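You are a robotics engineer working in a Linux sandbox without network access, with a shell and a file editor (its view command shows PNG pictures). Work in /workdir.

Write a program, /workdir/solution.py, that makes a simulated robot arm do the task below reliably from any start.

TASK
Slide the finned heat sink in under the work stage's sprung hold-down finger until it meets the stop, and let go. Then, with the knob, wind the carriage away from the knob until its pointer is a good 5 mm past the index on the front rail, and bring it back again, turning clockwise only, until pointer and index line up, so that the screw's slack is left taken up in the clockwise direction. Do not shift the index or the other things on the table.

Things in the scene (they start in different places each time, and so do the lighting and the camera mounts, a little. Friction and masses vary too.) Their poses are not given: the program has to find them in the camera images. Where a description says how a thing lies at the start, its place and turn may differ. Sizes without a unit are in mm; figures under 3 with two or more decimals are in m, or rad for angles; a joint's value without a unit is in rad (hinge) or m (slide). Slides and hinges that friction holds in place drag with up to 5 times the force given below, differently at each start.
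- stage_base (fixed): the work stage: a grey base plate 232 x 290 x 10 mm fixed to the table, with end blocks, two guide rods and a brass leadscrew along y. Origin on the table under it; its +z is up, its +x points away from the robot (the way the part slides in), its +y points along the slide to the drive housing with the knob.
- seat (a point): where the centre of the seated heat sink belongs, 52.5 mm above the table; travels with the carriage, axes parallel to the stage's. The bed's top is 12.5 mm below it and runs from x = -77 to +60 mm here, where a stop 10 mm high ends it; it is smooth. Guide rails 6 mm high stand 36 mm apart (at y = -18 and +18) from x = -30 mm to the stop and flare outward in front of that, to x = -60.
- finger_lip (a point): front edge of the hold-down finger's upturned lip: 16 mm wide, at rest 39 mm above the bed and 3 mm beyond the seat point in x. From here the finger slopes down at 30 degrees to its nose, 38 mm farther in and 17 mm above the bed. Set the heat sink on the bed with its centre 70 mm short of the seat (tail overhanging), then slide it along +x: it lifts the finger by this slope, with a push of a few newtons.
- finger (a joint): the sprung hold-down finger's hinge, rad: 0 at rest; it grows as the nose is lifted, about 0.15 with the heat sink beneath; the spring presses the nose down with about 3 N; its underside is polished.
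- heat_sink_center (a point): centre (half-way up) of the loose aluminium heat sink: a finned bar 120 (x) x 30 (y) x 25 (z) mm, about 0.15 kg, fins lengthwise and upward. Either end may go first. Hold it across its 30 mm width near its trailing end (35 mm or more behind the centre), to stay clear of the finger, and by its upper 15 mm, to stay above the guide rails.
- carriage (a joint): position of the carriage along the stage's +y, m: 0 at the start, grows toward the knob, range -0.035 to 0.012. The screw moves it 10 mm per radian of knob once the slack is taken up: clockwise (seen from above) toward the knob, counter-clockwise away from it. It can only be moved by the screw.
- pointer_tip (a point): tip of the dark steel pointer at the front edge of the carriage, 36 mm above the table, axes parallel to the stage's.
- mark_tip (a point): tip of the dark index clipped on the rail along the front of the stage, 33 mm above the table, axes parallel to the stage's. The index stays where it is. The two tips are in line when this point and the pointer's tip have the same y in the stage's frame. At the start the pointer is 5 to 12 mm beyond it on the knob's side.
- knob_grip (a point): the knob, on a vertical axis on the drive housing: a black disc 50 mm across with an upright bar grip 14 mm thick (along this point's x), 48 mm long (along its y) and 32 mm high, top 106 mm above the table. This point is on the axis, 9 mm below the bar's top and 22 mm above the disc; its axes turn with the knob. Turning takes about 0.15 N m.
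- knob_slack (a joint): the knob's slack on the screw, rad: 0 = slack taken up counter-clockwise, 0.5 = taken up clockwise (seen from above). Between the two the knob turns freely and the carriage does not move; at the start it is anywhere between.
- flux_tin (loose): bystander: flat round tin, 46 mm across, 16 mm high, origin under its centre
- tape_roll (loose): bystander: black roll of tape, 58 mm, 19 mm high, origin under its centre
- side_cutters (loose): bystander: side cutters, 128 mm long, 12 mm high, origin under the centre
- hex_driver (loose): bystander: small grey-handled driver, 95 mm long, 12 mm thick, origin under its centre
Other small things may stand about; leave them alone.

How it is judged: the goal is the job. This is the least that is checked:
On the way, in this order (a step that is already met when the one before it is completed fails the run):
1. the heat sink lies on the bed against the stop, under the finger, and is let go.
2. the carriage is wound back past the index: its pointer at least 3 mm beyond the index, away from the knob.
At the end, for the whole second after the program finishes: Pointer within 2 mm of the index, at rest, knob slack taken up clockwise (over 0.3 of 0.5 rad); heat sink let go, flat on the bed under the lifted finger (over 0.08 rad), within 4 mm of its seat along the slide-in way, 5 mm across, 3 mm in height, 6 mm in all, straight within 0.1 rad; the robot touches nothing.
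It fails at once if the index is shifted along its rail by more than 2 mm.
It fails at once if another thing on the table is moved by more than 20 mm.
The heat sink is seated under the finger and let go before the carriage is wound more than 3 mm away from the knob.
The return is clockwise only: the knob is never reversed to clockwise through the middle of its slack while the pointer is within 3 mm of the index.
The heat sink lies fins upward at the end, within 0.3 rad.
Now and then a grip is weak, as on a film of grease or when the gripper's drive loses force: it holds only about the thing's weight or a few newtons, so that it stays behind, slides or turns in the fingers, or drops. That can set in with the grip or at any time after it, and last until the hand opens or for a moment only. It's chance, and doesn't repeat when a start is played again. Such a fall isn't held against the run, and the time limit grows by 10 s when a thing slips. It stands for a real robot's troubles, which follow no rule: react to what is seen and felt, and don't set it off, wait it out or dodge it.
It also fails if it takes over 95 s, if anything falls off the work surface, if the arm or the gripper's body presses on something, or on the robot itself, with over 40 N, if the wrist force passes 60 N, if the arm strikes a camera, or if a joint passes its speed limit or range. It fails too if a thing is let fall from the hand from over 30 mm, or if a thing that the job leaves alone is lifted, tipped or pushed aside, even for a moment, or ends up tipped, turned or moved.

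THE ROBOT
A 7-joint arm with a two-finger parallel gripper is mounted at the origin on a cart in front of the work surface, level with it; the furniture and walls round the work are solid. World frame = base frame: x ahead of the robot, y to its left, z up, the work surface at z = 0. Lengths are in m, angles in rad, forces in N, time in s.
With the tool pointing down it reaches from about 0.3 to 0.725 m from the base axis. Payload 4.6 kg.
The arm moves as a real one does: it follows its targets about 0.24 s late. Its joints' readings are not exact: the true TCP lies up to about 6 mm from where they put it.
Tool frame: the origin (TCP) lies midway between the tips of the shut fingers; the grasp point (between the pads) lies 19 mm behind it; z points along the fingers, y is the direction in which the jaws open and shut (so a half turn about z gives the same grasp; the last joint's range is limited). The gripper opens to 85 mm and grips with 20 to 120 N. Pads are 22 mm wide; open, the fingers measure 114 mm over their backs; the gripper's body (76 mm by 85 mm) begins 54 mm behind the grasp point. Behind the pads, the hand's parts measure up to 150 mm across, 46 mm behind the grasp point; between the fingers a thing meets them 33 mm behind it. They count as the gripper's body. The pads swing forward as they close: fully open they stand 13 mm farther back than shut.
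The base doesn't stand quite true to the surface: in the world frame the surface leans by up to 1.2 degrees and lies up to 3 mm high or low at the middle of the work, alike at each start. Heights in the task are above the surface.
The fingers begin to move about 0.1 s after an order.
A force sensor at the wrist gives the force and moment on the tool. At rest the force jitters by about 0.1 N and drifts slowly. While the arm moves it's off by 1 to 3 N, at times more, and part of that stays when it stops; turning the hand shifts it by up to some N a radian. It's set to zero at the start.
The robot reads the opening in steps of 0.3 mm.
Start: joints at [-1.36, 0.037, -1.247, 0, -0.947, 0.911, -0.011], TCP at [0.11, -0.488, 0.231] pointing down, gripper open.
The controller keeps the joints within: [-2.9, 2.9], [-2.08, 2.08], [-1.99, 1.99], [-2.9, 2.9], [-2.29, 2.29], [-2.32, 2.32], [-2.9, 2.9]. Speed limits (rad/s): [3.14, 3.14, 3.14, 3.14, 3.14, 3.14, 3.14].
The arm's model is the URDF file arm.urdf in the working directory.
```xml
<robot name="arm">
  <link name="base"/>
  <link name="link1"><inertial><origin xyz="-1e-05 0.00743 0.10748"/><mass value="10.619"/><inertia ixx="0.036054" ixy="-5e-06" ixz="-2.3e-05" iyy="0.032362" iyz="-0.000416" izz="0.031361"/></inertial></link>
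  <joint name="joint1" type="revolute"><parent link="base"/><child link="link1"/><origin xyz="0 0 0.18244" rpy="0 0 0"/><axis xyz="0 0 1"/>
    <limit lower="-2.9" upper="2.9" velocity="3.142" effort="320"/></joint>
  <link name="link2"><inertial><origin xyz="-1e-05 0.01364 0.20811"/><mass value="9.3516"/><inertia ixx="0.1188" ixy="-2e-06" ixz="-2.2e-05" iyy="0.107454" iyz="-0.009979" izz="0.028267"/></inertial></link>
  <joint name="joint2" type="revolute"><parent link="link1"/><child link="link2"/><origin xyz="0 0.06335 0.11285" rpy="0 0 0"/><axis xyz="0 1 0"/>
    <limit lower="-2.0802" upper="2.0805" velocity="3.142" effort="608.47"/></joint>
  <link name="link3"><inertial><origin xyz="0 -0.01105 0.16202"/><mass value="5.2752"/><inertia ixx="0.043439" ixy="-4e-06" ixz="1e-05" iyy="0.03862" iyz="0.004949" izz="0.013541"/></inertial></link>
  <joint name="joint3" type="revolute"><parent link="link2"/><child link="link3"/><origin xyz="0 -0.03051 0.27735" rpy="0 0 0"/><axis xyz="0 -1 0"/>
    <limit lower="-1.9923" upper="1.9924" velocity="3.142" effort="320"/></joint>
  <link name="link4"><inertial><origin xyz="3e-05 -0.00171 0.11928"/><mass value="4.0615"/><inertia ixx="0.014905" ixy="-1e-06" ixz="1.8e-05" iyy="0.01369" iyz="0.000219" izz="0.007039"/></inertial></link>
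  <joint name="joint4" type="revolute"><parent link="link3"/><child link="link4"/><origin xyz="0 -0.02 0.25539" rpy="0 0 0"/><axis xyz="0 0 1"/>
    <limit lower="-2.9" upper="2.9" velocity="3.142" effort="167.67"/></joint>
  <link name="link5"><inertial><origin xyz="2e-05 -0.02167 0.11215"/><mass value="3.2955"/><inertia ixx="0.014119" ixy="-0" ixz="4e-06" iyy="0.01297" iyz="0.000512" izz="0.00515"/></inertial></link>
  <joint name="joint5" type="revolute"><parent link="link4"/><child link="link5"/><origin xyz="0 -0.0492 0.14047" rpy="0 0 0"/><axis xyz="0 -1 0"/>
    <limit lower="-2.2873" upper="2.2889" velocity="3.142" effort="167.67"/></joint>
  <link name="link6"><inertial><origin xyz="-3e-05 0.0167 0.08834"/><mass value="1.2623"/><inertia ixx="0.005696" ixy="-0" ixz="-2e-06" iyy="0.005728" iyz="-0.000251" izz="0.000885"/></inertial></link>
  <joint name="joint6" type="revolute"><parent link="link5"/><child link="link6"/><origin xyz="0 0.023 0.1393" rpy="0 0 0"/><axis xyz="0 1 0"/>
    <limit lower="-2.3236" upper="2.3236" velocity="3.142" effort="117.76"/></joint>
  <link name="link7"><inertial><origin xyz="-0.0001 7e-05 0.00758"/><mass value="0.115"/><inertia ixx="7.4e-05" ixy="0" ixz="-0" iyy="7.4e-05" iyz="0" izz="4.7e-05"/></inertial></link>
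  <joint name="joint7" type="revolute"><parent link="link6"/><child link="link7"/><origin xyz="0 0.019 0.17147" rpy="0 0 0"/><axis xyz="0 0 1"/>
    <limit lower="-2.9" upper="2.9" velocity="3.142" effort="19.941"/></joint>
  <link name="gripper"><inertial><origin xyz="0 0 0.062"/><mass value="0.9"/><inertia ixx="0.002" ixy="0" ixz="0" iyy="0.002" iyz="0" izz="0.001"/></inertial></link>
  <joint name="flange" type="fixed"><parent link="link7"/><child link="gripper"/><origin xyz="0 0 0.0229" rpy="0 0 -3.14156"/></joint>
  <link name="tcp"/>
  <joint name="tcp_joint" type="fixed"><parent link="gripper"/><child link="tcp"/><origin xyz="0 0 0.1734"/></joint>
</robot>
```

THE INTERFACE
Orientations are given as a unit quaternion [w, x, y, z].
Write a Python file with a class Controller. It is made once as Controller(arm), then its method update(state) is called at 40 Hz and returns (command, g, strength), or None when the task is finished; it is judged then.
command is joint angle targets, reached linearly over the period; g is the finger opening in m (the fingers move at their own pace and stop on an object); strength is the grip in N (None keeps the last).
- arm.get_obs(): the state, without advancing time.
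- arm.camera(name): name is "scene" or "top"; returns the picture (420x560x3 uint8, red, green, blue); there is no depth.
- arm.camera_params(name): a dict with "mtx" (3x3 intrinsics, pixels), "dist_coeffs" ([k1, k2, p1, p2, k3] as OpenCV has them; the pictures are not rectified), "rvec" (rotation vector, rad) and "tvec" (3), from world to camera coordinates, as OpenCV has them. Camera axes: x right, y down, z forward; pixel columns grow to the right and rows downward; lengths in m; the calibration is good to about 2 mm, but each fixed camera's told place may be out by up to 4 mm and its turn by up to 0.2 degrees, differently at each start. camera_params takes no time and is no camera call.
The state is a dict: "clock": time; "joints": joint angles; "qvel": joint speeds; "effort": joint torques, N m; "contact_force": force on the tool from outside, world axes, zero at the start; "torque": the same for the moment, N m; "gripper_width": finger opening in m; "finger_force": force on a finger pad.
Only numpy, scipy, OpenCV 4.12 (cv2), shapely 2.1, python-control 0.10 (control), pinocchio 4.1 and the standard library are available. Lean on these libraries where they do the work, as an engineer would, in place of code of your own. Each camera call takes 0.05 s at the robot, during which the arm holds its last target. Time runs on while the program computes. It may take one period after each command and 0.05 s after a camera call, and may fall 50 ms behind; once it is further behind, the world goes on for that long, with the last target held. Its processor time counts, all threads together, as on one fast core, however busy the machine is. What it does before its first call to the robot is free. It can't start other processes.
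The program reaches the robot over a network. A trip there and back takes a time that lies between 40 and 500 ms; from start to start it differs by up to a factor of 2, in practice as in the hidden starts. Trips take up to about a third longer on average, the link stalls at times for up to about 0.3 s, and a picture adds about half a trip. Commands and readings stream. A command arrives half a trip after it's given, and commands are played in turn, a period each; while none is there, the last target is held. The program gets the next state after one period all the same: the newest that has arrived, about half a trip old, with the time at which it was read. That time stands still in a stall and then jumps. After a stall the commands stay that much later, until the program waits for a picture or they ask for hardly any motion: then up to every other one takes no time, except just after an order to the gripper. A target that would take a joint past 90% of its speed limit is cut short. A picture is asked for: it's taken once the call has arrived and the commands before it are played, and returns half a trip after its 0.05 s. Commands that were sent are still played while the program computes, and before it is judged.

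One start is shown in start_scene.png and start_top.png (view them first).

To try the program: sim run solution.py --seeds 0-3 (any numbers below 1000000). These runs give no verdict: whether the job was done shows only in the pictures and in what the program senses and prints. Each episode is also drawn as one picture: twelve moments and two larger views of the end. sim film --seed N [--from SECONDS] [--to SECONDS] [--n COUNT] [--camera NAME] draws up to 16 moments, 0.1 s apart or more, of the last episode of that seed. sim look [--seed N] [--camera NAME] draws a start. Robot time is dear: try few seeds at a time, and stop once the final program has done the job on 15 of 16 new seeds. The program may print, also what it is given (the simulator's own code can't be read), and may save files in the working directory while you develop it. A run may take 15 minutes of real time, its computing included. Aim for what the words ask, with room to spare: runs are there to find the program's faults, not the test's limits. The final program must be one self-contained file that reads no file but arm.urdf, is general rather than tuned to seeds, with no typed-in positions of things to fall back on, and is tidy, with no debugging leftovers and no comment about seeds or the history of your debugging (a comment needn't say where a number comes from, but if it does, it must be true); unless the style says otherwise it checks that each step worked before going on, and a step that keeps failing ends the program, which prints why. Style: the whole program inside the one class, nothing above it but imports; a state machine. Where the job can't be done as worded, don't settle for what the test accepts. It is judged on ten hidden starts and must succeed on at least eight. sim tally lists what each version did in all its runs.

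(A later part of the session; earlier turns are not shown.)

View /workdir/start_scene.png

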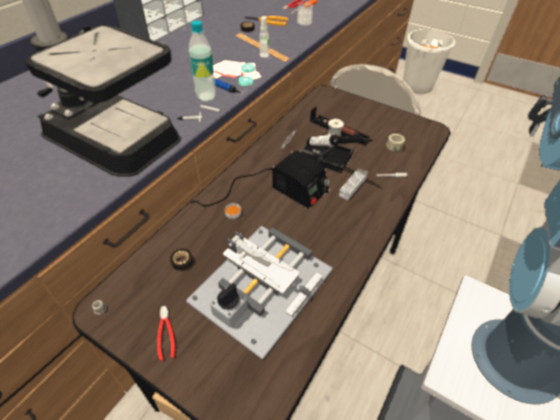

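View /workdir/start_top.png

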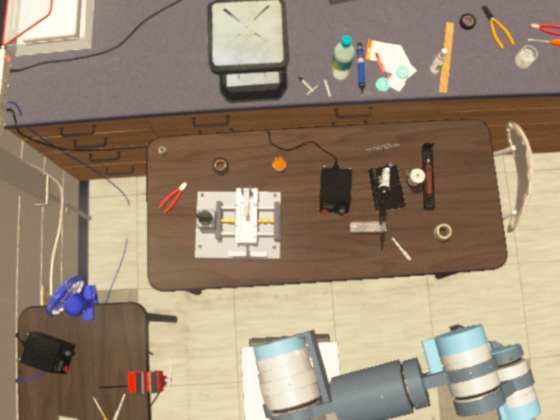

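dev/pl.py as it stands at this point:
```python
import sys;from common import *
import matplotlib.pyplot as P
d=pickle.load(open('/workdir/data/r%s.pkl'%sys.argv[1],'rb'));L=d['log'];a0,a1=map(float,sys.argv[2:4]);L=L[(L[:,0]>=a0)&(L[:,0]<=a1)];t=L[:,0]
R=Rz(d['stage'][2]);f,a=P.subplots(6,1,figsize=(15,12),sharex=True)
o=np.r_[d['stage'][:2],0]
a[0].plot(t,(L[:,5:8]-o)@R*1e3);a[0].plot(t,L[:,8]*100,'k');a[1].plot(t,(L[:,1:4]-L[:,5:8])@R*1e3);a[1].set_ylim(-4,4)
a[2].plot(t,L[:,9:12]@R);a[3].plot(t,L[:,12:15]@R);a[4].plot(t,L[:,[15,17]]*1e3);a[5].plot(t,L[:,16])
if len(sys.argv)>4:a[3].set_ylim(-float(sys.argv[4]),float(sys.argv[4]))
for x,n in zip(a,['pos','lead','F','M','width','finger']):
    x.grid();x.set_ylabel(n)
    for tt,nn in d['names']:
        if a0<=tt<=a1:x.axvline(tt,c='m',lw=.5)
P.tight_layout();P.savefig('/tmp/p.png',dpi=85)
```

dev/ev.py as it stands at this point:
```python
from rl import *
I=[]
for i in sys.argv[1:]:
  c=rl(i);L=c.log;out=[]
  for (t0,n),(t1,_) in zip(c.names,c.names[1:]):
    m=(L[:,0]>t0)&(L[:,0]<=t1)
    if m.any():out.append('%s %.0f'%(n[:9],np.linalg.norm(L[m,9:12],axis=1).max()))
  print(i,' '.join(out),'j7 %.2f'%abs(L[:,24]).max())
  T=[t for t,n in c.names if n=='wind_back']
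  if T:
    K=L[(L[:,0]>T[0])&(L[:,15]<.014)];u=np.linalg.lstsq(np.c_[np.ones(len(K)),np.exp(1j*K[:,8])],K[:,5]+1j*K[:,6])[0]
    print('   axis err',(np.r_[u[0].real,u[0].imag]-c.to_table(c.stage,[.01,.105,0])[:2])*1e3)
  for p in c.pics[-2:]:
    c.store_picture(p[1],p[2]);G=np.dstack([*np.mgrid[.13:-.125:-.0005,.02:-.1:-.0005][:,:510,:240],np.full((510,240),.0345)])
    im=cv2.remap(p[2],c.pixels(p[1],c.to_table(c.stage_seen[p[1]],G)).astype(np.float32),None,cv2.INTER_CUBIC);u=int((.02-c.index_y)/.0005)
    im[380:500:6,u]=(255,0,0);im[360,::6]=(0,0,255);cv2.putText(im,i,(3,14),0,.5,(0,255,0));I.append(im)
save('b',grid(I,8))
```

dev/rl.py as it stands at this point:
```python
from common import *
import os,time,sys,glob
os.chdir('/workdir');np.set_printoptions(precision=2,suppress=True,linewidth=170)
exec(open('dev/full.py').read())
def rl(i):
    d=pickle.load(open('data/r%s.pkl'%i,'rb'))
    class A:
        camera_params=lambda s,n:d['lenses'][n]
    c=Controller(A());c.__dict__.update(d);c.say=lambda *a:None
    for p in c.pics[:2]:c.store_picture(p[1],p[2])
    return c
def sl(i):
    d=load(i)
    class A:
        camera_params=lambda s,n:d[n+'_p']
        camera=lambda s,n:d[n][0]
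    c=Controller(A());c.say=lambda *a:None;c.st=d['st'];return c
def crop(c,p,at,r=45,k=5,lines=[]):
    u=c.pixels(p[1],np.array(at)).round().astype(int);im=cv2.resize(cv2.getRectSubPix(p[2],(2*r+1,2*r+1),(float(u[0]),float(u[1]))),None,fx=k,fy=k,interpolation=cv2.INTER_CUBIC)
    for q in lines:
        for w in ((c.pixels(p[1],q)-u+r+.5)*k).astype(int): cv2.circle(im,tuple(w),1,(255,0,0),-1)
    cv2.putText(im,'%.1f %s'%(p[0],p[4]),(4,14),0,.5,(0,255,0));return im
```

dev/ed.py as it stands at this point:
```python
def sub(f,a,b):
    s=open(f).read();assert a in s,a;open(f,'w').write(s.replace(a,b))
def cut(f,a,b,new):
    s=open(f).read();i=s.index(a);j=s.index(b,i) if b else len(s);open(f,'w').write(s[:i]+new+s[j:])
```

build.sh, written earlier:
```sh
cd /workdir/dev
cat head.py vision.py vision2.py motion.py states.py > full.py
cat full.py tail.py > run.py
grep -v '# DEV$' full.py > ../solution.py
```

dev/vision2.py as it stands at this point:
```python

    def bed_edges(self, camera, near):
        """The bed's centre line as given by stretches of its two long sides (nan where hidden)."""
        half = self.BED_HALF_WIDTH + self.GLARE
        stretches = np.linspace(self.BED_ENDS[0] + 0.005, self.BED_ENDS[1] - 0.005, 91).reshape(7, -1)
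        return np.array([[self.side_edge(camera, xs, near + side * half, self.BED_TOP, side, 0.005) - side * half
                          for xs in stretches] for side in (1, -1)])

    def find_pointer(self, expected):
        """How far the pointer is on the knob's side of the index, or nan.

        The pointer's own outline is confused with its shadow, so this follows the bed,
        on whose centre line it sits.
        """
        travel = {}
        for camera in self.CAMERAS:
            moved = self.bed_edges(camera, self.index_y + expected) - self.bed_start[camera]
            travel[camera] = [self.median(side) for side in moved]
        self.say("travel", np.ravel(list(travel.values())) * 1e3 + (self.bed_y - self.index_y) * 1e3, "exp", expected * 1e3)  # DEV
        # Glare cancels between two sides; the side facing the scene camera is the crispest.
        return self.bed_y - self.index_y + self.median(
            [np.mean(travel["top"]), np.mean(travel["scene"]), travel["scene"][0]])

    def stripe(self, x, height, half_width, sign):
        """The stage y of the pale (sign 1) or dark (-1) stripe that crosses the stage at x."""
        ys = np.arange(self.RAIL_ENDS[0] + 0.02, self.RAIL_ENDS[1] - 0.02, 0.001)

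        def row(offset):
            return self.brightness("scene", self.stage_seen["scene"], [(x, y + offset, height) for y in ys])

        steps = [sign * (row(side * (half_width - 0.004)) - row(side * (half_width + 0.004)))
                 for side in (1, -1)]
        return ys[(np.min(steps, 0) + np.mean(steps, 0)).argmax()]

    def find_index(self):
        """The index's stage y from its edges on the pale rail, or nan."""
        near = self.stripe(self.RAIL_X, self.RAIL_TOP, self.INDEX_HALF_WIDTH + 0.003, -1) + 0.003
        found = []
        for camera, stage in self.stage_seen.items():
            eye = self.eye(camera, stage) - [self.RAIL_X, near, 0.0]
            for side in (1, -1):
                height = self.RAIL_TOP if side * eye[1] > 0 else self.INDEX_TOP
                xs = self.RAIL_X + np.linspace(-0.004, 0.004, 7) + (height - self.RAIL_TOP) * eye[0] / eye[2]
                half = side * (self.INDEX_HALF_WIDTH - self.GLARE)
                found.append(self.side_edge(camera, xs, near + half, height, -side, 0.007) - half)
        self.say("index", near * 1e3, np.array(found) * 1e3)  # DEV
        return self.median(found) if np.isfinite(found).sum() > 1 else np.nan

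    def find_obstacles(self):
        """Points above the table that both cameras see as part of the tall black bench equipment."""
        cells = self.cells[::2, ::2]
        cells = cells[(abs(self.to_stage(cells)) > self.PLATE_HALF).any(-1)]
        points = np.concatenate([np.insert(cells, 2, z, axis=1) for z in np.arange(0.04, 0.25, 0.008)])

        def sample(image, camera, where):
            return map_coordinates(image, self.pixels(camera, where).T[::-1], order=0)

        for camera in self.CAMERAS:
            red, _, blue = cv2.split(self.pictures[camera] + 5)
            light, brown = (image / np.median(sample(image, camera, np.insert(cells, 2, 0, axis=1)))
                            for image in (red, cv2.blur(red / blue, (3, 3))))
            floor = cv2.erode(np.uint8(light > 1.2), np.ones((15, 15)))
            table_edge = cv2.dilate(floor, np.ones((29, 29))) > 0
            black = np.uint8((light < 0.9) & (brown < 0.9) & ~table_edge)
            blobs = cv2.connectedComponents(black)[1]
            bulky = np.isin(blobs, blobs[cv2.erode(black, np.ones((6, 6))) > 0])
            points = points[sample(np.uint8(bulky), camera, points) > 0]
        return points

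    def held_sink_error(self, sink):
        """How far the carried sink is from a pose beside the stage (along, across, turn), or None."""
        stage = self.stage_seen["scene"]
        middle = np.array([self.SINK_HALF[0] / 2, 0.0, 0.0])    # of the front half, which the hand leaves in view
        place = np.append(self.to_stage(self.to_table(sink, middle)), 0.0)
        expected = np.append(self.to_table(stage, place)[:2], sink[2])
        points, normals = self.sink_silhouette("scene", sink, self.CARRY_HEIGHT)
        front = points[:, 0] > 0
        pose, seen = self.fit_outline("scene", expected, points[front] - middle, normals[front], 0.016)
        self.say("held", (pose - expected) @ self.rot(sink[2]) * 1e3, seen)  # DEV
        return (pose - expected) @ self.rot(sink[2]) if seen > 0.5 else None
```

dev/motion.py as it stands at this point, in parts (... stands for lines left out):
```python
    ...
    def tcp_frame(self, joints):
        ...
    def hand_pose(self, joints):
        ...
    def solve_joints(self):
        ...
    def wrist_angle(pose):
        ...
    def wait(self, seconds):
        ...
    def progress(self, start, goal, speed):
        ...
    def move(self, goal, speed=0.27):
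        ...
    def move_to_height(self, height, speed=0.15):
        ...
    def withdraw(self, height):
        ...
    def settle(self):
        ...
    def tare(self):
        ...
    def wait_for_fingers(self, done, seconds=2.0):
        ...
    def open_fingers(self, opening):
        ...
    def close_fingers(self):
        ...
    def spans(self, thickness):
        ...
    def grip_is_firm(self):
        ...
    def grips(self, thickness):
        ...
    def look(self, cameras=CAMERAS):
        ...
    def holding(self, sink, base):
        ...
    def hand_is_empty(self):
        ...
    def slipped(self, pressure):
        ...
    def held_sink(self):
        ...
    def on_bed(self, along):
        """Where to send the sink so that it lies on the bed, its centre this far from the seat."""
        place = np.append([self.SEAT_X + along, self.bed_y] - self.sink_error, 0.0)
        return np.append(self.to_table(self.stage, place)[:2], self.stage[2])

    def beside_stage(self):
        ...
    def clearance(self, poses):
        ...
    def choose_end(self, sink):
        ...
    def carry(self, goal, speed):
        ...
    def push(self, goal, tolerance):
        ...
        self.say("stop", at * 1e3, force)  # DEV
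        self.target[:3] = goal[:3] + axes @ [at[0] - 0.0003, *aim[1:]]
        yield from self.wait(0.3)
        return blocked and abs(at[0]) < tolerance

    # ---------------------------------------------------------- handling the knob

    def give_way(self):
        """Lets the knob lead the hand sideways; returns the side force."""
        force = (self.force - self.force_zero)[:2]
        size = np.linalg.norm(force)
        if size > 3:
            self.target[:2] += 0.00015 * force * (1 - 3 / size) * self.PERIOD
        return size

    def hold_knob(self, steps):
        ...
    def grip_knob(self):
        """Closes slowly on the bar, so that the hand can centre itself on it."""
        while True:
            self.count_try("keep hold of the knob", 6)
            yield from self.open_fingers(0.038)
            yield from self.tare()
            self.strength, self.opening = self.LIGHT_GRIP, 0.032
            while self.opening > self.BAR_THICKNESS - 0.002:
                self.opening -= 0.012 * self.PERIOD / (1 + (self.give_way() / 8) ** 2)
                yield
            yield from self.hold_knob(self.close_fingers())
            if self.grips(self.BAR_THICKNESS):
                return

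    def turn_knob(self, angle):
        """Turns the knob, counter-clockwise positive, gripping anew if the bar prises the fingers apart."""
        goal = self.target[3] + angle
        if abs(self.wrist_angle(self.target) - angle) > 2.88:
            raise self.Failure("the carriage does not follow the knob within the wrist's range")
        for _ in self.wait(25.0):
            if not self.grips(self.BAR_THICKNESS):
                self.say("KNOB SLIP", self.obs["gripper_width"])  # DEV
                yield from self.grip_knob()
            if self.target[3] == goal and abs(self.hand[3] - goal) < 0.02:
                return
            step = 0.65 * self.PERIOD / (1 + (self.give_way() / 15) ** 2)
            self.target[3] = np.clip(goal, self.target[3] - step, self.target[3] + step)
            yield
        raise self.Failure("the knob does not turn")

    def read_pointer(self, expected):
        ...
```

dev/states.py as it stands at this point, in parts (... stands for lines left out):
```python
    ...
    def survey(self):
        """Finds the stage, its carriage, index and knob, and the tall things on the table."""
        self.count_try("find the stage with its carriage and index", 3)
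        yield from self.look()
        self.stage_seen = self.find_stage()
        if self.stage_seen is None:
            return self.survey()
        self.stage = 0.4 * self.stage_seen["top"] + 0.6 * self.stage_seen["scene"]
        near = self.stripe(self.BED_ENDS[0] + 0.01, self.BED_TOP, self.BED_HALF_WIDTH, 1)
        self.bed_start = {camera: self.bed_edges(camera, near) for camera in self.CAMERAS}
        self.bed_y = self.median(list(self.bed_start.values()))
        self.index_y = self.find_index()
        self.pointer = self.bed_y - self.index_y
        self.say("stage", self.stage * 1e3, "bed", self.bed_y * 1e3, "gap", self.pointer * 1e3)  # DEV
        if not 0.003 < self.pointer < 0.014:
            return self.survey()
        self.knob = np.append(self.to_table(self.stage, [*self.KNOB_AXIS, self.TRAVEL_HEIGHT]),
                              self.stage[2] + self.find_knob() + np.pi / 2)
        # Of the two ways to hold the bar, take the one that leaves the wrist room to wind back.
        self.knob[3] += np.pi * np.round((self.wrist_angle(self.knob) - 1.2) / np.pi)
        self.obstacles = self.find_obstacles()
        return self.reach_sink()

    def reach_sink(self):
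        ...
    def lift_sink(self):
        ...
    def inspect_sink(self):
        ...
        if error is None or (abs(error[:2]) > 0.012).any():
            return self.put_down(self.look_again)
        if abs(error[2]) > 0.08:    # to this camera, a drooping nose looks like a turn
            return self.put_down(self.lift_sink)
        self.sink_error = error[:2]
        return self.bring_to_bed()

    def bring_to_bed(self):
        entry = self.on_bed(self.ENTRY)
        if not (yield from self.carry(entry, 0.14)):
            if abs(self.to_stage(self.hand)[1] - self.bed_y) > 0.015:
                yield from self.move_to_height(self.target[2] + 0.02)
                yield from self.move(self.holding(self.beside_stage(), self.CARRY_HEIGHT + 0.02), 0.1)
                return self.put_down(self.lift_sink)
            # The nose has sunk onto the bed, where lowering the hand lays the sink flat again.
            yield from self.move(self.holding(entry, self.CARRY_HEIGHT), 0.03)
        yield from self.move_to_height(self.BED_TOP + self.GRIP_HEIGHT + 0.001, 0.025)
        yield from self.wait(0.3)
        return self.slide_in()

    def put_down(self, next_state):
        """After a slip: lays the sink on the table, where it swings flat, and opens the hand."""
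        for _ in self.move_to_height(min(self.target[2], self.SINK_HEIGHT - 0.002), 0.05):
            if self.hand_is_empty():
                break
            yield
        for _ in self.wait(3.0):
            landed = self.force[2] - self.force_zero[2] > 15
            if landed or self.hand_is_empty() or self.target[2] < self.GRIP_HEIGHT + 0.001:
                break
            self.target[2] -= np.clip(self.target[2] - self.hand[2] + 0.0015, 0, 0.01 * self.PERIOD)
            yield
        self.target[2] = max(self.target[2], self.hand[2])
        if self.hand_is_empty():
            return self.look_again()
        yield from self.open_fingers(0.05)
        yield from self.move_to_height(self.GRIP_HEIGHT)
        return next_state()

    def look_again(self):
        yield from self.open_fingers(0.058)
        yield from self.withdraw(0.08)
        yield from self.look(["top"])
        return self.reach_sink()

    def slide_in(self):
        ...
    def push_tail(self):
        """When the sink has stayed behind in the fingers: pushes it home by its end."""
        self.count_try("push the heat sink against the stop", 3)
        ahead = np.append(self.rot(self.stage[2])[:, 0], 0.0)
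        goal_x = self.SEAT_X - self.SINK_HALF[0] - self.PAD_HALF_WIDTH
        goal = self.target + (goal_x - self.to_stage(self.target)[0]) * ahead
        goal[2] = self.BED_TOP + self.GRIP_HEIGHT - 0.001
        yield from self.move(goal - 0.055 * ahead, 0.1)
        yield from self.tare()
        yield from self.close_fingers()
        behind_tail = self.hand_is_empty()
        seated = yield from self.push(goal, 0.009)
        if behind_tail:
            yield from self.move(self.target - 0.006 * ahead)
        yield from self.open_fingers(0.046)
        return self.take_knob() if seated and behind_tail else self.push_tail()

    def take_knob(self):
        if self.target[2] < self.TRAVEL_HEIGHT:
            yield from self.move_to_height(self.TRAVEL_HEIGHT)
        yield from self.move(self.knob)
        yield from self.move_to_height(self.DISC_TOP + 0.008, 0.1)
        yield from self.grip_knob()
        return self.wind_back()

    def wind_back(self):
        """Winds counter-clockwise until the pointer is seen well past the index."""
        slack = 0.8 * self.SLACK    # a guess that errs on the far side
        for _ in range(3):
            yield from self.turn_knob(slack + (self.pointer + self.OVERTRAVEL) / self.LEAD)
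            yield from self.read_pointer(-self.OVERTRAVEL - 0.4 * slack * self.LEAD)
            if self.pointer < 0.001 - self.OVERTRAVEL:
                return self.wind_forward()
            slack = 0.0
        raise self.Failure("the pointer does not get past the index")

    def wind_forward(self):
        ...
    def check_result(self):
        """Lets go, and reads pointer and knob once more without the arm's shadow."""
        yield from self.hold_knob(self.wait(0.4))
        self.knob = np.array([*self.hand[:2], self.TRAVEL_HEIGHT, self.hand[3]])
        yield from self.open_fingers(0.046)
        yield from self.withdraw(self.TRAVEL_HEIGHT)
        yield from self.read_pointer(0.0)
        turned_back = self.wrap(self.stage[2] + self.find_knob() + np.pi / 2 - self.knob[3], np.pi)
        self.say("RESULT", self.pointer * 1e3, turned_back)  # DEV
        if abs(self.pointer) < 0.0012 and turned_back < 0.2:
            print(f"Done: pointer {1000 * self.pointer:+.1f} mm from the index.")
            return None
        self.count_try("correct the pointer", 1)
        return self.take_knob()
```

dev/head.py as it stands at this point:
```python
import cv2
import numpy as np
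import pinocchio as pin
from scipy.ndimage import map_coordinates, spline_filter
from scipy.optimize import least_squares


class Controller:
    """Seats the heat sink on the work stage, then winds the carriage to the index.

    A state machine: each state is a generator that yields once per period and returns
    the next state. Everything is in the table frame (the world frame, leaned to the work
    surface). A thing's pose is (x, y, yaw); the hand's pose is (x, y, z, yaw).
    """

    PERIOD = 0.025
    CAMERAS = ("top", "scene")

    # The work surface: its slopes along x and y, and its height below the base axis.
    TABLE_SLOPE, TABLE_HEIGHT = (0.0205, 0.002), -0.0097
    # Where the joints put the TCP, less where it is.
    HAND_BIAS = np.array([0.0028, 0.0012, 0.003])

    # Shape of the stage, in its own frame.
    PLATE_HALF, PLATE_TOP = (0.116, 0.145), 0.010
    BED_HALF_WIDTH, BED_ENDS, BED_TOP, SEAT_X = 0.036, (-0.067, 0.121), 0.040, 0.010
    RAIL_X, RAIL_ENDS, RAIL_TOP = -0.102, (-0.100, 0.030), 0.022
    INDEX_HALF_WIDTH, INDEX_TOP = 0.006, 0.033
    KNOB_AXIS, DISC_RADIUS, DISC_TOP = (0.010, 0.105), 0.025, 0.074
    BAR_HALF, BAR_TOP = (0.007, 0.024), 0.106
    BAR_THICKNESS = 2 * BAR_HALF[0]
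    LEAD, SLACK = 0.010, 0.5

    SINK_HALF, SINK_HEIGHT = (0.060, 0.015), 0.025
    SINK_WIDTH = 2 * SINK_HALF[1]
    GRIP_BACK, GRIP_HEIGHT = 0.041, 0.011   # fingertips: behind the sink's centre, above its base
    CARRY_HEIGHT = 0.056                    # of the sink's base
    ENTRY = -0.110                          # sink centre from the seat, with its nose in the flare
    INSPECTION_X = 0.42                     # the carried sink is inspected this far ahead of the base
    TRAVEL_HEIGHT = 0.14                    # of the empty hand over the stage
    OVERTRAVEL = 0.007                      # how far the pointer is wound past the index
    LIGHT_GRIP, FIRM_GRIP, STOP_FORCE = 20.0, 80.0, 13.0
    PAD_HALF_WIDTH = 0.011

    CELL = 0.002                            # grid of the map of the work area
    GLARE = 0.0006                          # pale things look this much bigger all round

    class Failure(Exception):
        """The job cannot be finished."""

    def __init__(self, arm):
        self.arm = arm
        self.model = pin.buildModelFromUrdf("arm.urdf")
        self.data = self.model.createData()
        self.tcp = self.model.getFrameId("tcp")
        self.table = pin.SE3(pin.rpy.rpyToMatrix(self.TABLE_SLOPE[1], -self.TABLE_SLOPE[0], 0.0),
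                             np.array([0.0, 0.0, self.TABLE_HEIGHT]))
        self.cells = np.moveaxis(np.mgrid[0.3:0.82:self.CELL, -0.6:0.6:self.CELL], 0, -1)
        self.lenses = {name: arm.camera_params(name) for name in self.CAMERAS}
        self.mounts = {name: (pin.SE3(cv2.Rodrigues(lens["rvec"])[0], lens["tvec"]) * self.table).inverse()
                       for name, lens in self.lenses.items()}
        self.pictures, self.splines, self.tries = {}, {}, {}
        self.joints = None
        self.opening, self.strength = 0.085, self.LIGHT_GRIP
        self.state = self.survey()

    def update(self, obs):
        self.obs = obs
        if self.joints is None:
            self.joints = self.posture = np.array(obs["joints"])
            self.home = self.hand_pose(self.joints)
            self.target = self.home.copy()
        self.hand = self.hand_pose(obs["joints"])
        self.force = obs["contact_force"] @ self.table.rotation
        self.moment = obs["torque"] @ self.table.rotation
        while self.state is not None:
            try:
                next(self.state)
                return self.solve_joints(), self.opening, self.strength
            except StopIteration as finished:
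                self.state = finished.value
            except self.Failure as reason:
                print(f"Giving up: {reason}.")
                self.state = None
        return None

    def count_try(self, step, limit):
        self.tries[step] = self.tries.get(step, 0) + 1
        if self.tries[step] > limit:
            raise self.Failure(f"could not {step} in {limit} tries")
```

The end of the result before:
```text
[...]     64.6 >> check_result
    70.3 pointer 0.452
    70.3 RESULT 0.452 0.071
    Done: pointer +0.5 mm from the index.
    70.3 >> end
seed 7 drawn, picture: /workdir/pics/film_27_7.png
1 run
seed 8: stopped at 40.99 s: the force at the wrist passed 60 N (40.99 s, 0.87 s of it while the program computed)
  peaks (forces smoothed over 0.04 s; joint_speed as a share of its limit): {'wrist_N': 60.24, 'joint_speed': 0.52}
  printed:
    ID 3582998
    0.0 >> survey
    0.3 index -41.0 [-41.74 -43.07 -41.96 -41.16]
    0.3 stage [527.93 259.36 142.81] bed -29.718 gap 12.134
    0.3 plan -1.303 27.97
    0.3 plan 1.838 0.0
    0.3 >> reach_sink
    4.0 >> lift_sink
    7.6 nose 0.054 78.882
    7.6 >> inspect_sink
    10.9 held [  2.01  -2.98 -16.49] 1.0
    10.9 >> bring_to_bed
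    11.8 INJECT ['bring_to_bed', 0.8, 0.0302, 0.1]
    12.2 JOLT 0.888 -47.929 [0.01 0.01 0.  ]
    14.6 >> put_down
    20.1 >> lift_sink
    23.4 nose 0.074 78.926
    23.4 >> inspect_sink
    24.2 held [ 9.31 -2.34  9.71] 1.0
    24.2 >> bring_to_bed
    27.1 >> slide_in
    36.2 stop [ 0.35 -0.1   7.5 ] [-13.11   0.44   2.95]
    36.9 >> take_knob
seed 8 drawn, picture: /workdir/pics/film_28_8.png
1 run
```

```bash
cd /workdir; sim film --seed 8 --from 36.5 --to 41 --n 9 --camera scene; cd dev; python3 pl.py 3582998 11 38; cp /tmp/p.png /tmp/a.png; python3 pl.py 2704527 36 50; python3 ev.py 2704527; ls -t ../pics | head -3
```

View /tmp/a.png

View /tmp/p.png

View /tmp/b.png

View /workdir/pics/film_28_8.png

```text
picture: /workdir/pics/part_1_8.png
2704527 survey 0 reach_sin 4 lift_sink 22 inspect_s 4 bring_to_ 3 look_agai 4 reach_sin 5 lift_sink 18 inspect_s 3 put_down 3 lift_sink 28 inspect_s 3 bring_to_ 4 slide_in 15 take_knob 15 wind_back 15 wind_forw 23 check_res 14 j7 2.22
   axis err [ 0.74 -0.62]
part_1_8.png
film_28_8.png
film_27_7.png
```

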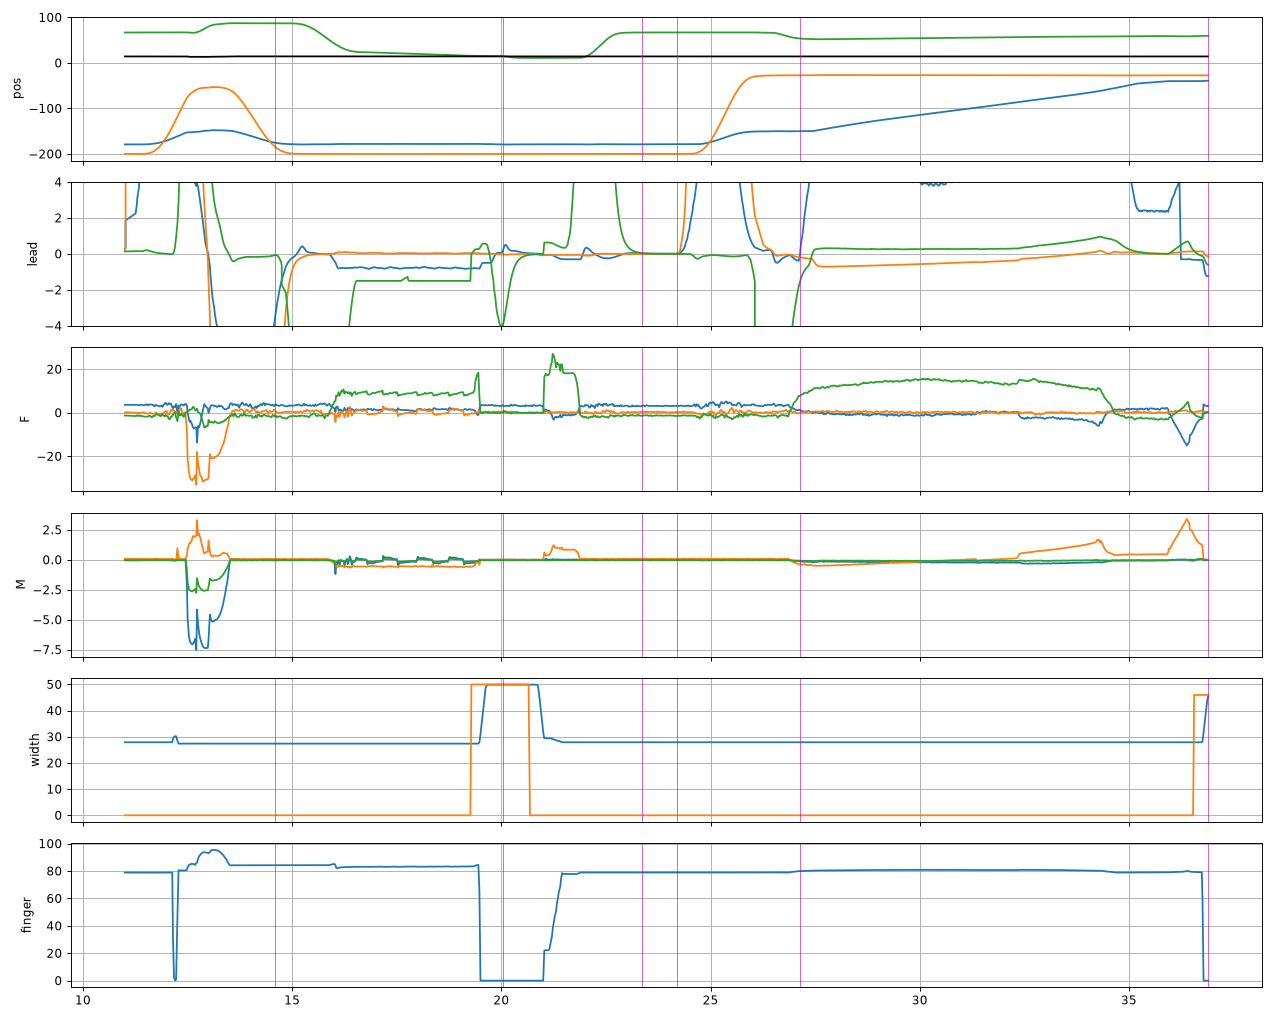

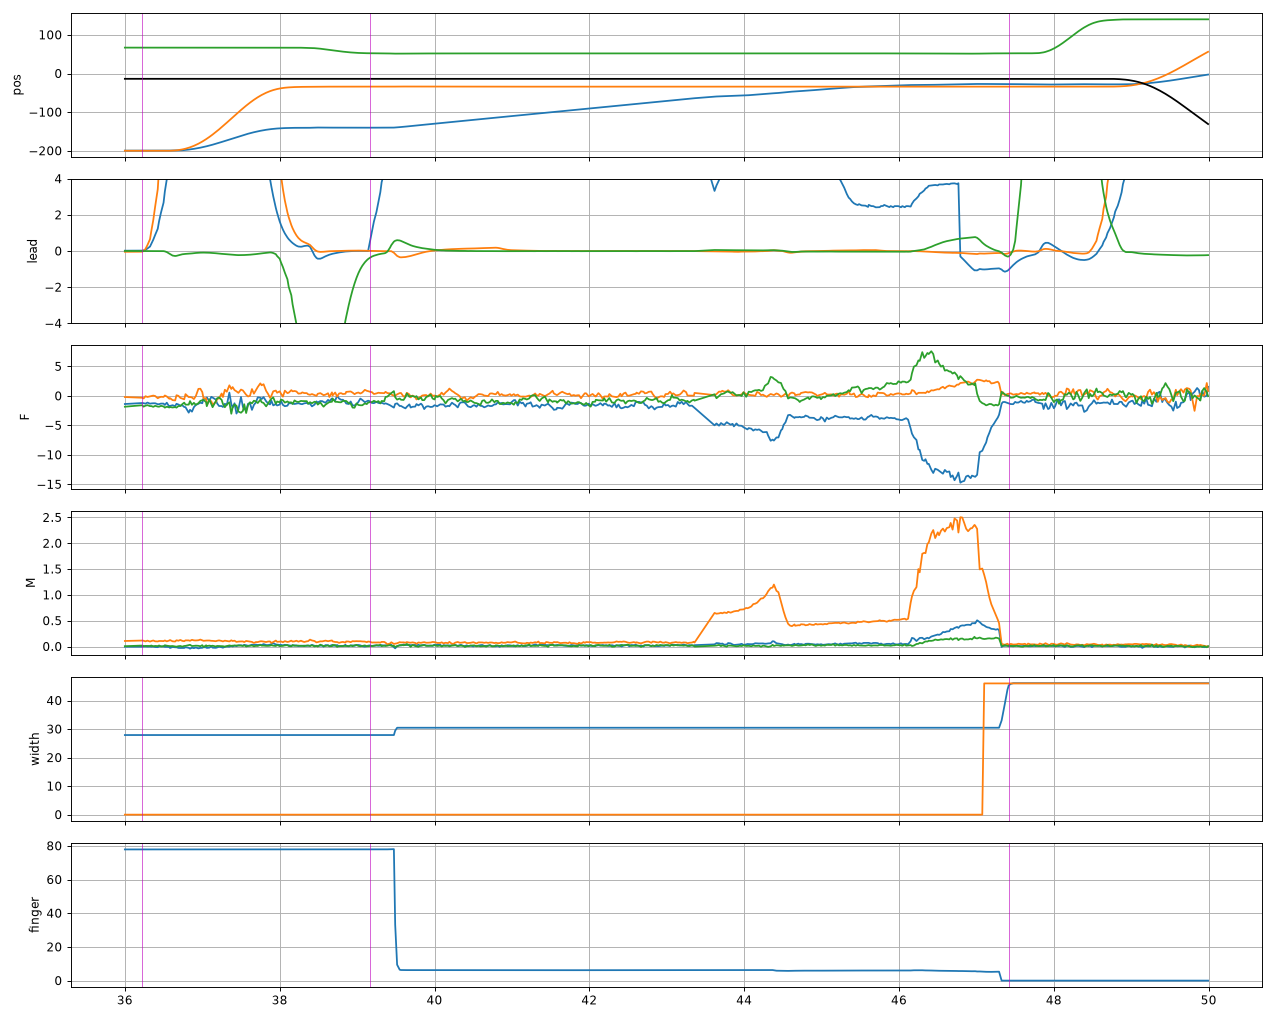

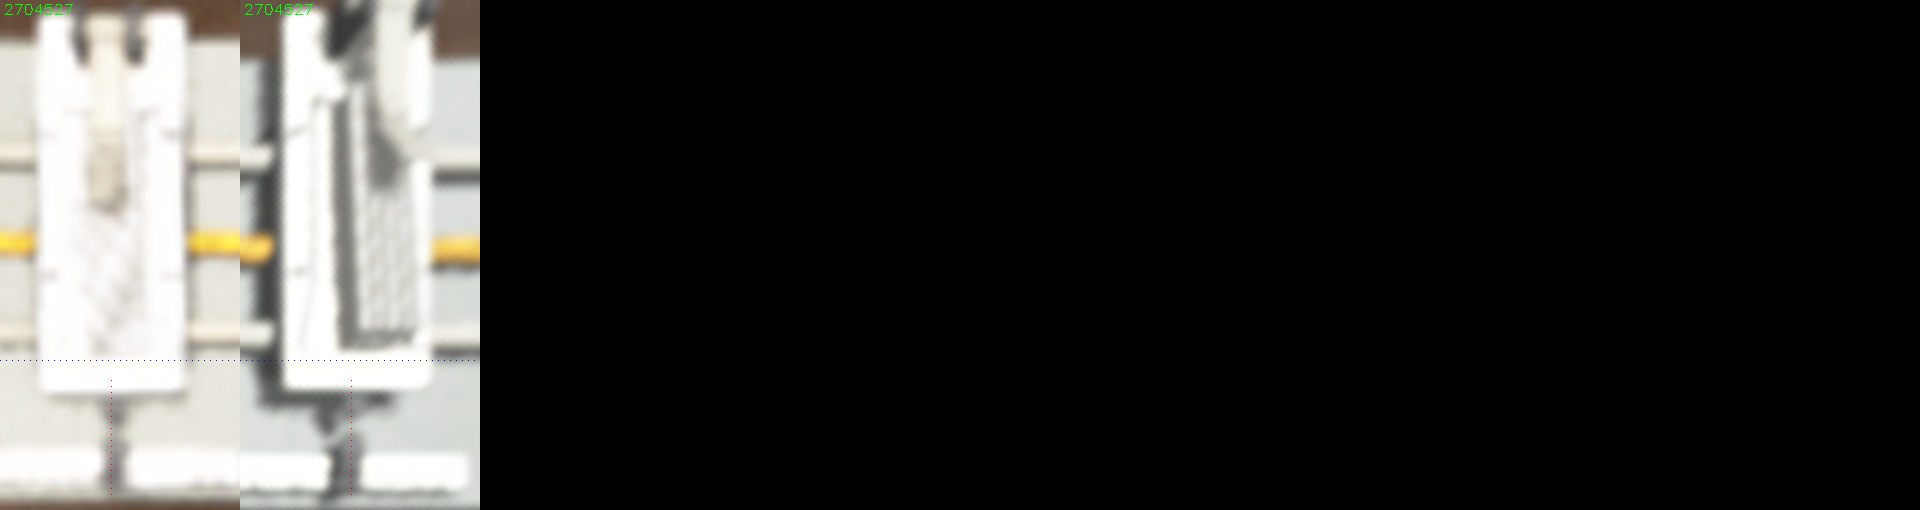

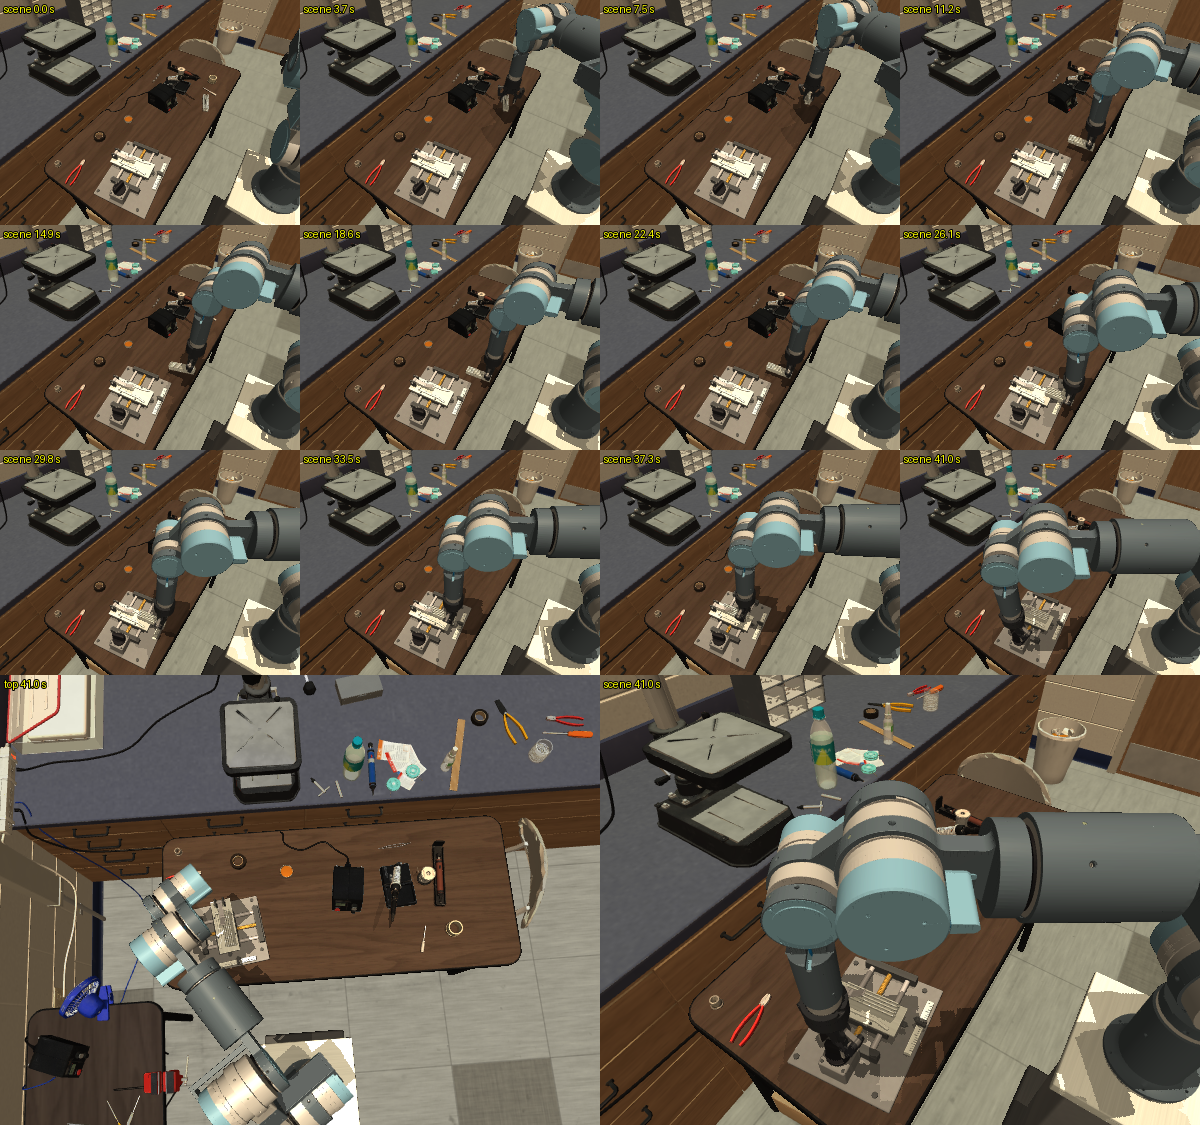

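```bash
cd /workdir/dev; python3 -c "
from rl import *
c=rl(3582998);p=c.pics[-1];print(c.stripe(-.057,.04,.036,1));c.store_picture(p[1],p[2]);print(c.stripe(-.057,.04,.036,1))"
python3 - <<'E'
from ed import *
sub('vision2.py','(self.bed_y - self.index_y) * 1e3','self.pointer_start * 1e3')
sub('vision2.py','return self.bed_y - self.index_y + self','return self.pointer_start + self')
sub('vision2.py','    def find_index','''    def find_bed(self):
        """The stage y of the bed's centre line, to a millimetre or two."""
        return self.stripe(self.BED_ENDS[0] + 0.01, self.BED_TOP, self.BED_HALF_WIDTH, 1)

    def find_index''')
sub('motion.py','[self.SEAT_X + along, self.bed_y]','[self.SEAT_X + along, self.index_y + self.pointer]')
sub('motion.py','    def give_way','''    def above_knob(self):
        """The hand's pose over the knob, the way round that leaves the wrist room to wind back."""
        pose = np.append(self.to_table(self.stage, [*self.KNOB_AXIS, self.TRAVEL_HEIGHT]),
                         self.stage[2] + self.find_knob() + np.pi / 2)
        pose[3] += np.pi * np.round((self.wrist_angle(pose) - 1.2) / np.pi)
        return pose

    def give_way''')
sub('motion.py','self.open_fingers(0.038)','self.open_fingers(max(self.opening, 0.038))')
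cut('states.py','        near = self.stripe','        self.obstacles =','''        near = self.find_bed()
        self.bed_start = {camera: self.bed_edges(camera, near) for camera in self.CAMERAS}
        self.index_y = self.find_index()
        self.pointer = self.pointer_start = self.median(list(self.bed_start.values())) - self.index_y
        self.say("stage", self.stage * 1e3, "bed", (self.pointer + self.index_y) * 1e3, "gap", self.pointer * 1e3)  # DEV
        if not 0.003 < self.pointer < 0.014:
            return self.survey()
        self.knob = self.above_knob()
''')
cut('states.py','    def bring_to_bed','    def put_down','''    def bring_to_bed(self):
        """Sets the sink's nose down in the flare of the guide rails."""
        entry = self.holding(self.on_bed(self.ENTRY), self.CARRY_HEIGHT)
        level = yield from self.carry(self.on_bed(self.ENTRY), 0.1)
        if not level:
            if np.linalg.norm((self.hand - entry)[:2]) > 0.015:
                return self.back_off()
            # The nose has sunk onto the bed, where lowering the hand lays the sink flat again.
            yield from self.move(entry, 0.03)
        yield from self.move_to_height(self.BED_TOP + self.GRIP_HEIGHT + 0.0015, 0.025)
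        yield from self.wait(0.4)
        on_rail = level and self.force[2] - self.force_zero[2] > 7
        self.say("down", self.force[2] - self.force_zero[2])  # DEV
        return self.back_off() if on_rail else self.slide_in()

    def back_off(self):
        """Takes the sink off the stage to start afresh; a knock may have moved the carriage."""
        clear = np.array([*self.hand[:2], self.CARRY_HEIGHT + self.GRIP_HEIGHT + 0.02, self.target[3]])
        while (self.target != clear).any():
            self.target = np.clip(clear, self.target - 0.25 * self.PERIOD, self.target + 0.25 * self.PERIOD)
            yield
        yield from self.move(self.holding(self.beside_stage(), clear[2] - self.GRIP_HEIGHT), 0.1)
        return self.put_down(self.look_again)

''')
sub('states.py','''        yield from self.withdraw(0.08)
        yield from self.look(["top"])
''','''        yield from self.withdraw(0.08)
        yield from self.look(["scene"])
        yield from self.read_pointer(self.find_bed() - self.index_y)
        self.knob = self.above_knob()
''')
sub('states.py','''        yield from self.move(self.knob)
''','''        self.opening = 0.07     # wide enough to pass the bar however it is turned
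        yield from self.move(self.knob)
''')
sub('states.py','self.stage[2] + self.find_knob() + np.pi / 2 - self.knob[3]','self.above_knob()[3] - self.knob[3]')
# wind_back: take the bar the other way round when the wrist would run out of range
sub('states.py','''            yield from self.turn_knob(slack + (self.pointer + self.OVERTRAVEL) / self.LEAD)
''','''            angle = slack + (self.pointer + self.OVERTRAVEL) / self.LEAD
            room = self.wrist_angle(self.target) + self.WRIST_RANGE
            if angle > room:
                yield from self.turn_knob(room)
                yield from self.read_pointer(self.pointer - max(room - 0.6 * slack, 0) * self.LEAD)
                yield from self.open_fingers(0.046)
                self.knob[3] = self.target[3] - np.pi
                return self.take_knob()
            yield from self.turn_knob(angle)
''')
sub('motion.py','abs(self.wrist_angle(self.target) - angle) > 2.88','self.wrist_angle(self.target) - angle > self.WRIST_RANGE')
sub('motion.py','< 2.7:','< self.WRIST_RANGE:')
sub('head.py','    PAD_HALF_WIDTH = 0.011','    PAD_HALF_WIDTH, WRIST_RANGE = 0.011, 2.8')
E
sh build.sh
mk(){ (cat run.py; echo "FAULTS=$2"; cat inj.py) > $1.py; }
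mk fa "[('bring_to_bed',1.1,.0302,.1)]"
mk fb "[('slide_in',.1,.0315,None)]"
cat >> fb.py <<'E'
    def check_result(s):
        if not hasattr(s,'over'):
            s.over=1;yield from s.turn_knob(-.2)
        return (yield from Logged.check_result(s))
E
cd ..; sim run dev/fa.py --seeds 8| grep -v travel; sim run dev/fb.py --seeds 9 | grep -v travel
```

```text
-0.029999999999999957
-0.017999999999999947
seed 8: ran (68.73 s, 1.35 s of it while the program computed)
  peaks (forces smoothed over 0.04 s; joint_speed as a share of its limit): {'wrist_N': 25.23, 'joint_speed': 0.55}
  printed:
    ID 5005926
    0.0 >> survey
    0.3 index -41.0 [-41.74 -43.07 -41.96 -41.16]
    0.3 stage [527.93 259.36 142.81] bed -29.718 gap 12.134
    0.3 plan -1.303 27.97
    0.3 plan 1.838 0.0
    0.3 >> reach_sink
    3.9 >> lift_sink
    7.6 nose 0.055 78.882
    7.6 >> inspect_sink
    11.0 held [  1.95  -3.04 -16.25] 1.0
    11.0 >> bring_to_bed
    12.1 INJECT ['bring_to_bed', 1.1, 0.0302, 0.1]
    12.5 JOLT 0.863 -73.063 [ 0.03 -0.04 -0.  ]
    12.5 >> back_off
    14.0 >> put_down
    19.4 >> look_again
    23.8 pointer 16.339
    23.8 plan 0.003 35.0
    23.8 >> reach_sink
    27.7 >> lift_sink
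    31.4 nose 0.045 78.759
    31.4 >> inspect_sink
    32.7 held [ 0.08 -1.55  6.5 ] 1.0
    32.7 >> bring_to_bed
    36.3 down 0.217
    36.3 >> slide_in
    43.1 stop [ 0.08 -0.    1.35] [-13.56   0.42   9.29]
    43.7 >> take_knob
    52.2 >> wind_back
    57.4 pointer -9.354
    57.4 >> wind_forward
    60.0 pointer -2.742
    61.3 pointer 0.048
    61.3 >> check_result
    67.2 pointer 0.52
    67.2 RESULT 0.52 0.004
    Done: pointer +0.5 mm from the index.
    67.2 >> end
seed 8 drawn, picture: /workdir/pics/film_29_8.png
1 run
seed 9: ran (42.38 s, 0.8 s of it while the program computed)
  peaks (forces smoothed over 0.04 s; joint_speed as a share of its limit): {'wrist_N': 23.79, 'joint_speed': 0.5}
  printed:
    ID 4185358
    0.0 >> survey
    0.4 index -43.0 [-40.78 -41.61 -42.82 -41.92]
    0.4 stage [597.26 154.42 137.53] bed -30.16 gap 11.605
    0.4 plan -1.506 35.0
    0.4 plan 1.635 0.97
    0.4 >> reach_sink
    4.7 >> lift_sink
    8.3 nose 0.071 78.73
    8.3 >> inspect_sink
    11.1 held [ 4.13  0.23 -9.25] 0.979
    11.1 >> bring_to_bed
    14.8 down 0.333
    14.8 >> slide_in
    15.0 INJECT ['slide_in', 0.1, 0.0315, None]
    15.2 stop [-108.5     0.11    0.92] [-0.43 -0.2   2.03]
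    15.9 >> push_tail
    23.7 stop [ 9.05 -0.01  0.7 ] [0.1  0.24 0.1 ]
    33.0 stop [ 9.03 -0.01  0.7 ] [-0.25 -0.39  0.31]
    40.9 >> end
seed 9 drawn, picture: /workdir/pics/film_30_9.png
1 run
```

```bash
cd /workdir/dev; python3 - <<'E'
from ed import *
cut('head.py','    ENTRY =','    INSPECTION_X','''    ENTRY, FLARE_ENTRY = -0.070, -0.110     # sink centre from the seat: nose between the rails, in their flare
''')
cut('states.py','    def bring_to_bed','    def back_off','''    def bring_to_bed(self, along=ENTRY):
        """Sets the sink down between the guide rails, or in their wider flare if it lands on one."""
        entry = self.holding(self.on_bed(along), self.CARRY_HEIGHT)
        level = yield from self.carry(self.on_bed(along), 0.1)
        if not level:
            if np.linalg.norm((self.hand - entry)[:2]) > 0.015:
                return self.back_off()
            # The nose has sunk onto the bed, where lowering the hand lays the sink flat again.
            yield from self.move(entry, 0.03)
        yield from self.move_to_height(self.BED_TOP + self.GRIP_HEIGHT + 0.0015, 0.025)
        yield from self.wait(0.5)
        self.say("down", self.force[2] - self.force_zero[2])  # DEV
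        if not level or self.force[2] - self.force_zero[2] < 6:
            return self.slide_in()
        if along == self.FLARE_ENTRY:
            return self.back_off()
        yield from self.move(entry, 0.05)
        yield from self.settle()
        return self.bring_to_bed(self.FLARE_ENTRY)

''')
sub('states.py','goal - 0.055 * ahead','goal - 0.08 * ahead')
sub('tail.py','>25:','>32:')
E
sh build.sh
mk(){ (cat run.py; echo "FAULTS=$2"; cat inj.py) > $1.py; }
mk fa "[]"
cat >> fa.py <<'E'
    def held_sink_error(s,p): return Logged.held_sink_error(s,p)+[0,.005,0]
E
mk fb "[('slide_in',.1,.0315,None)]"
cat >> fb.py <<'E'
    def check_result(s):
        if not hasattr(s,'over'):
            s.over=1;yield from s.turn_knob(-.2)
        return (yield from Logged.check_result(s))
E
cd ..; sim run dev/fa.py --seeds 10| grep -v travel; sim run dev/fb.py --seeds 9 | grep -v travel
```

```text
seed 10: ran (51.35 s, 0.92 s of it while the program computed)
  peaks (forces smoothed over 0.04 s; joint_speed as a share of its limit): {'wrist_N': 24.01, 'joint_speed': 0.54}
  printed:
    ID 2019583
    0.0 >> survey
    0.3 index -40.0 [-38.67 -37.63 -39.18 -39.53]
    0.3 stage [ 519.55   99.46 -176.69] bed -30.023 gap 8.903
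    0.3 plan -1.959 11.08
    0.3 plan 1.182 35.0
    0.3 >> reach_sink
    4.0 >> lift_sink
    7.7 nose 0.048 78.649
    7.7 >> inspect_sink
    10.9 held [ -4.69   0.65 -30.03] 0.936
    10.9 >> bring_to_bed
    14.4 down 14.622
    17.8 down 0.016
    17.8 >> slide_in
    25.4 stop [0.53 2.43 0.95] [-14.31   0.33   3.2 ]
    26.1 >> take_knob
    34.2 >> wind_back
    39.5 pointer -5.783
    40.5 pointer -7.009
    40.5 >> wind_forward
    43.1 pointer -2.647
    44.4 pointer -0.076
    44.4 >> check_result
    49.9 pointer 0.04
    49.9 RESULT 0.04 0.103
    Done: pointer +0.0 mm from the index.
    49.9 >> end
seed 10 drawn, picture: /workdir/pics/film_31_10.png
1 run
seed 9: ran (72.58 s, 1.1 s of it while the program computed)
  peaks (forces smoothed over 0.04 s; joint_speed as a share of its limit): {'wrist_N': 27.87, 'joint_speed': 0.52}
  printed:
    ID 7784559
    0.0 >> survey
    0.4 index -43.0 [-40.78 -41.61 -42.82 -41.92]
    0.4 stage [597.26 154.42 137.53] bed -30.16 gap 11.605
    0.4 plan -1.506 35.0
    0.4 plan 1.635 0.97
    0.4 >> reach_sink
    4.7 >> lift_sink
    8.3 nose 0.073 78.731
    8.3 >> inspect_sink
    11.1 held [  4.23   0.12 -16.12] 0.979
    11.1 >> bring_to_bed
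    15.2 down 1.084
    15.2 >> slide_in
    15.3 INJECT ['slide_in', 0.1, 0.0315, None]
    15.6 stop [-68.51   0.11   0.91] [-0.21  0.13  2.47]
    16.2 >> push_tail
    24.7 stop [-0.23 -0.02  0.68] [-13.09   0.42  12.27]
    25.9 >> take_knob
    33.3 >> wind_back
    38.1 pointer -9.296
    38.1 >> wind_forward
    41.0 pointer -2.736
    42.4 pointer 0.111
    42.4 >> check_result
    49.1 pointer 2.056
    49.1 RESULT 2.056 -0.05
    49.1 >> take_knob
    57.1 >> wind_back
    60.3 pointer -5.889
    61.4 pointer -7.103
    61.4 >> wind_forward
    63.8 pointer -2.543
    65.1 pointer -0.019
    65.1 >> check_result
    71.1 pointer 0.097
    71.1 RESULT 0.097 -0.092
    Done: pointer +0.1 mm from the index.
    71.1 >> end
seed 9 drawn, picture: /workdir/pics/film_32_9.png
1 run
```

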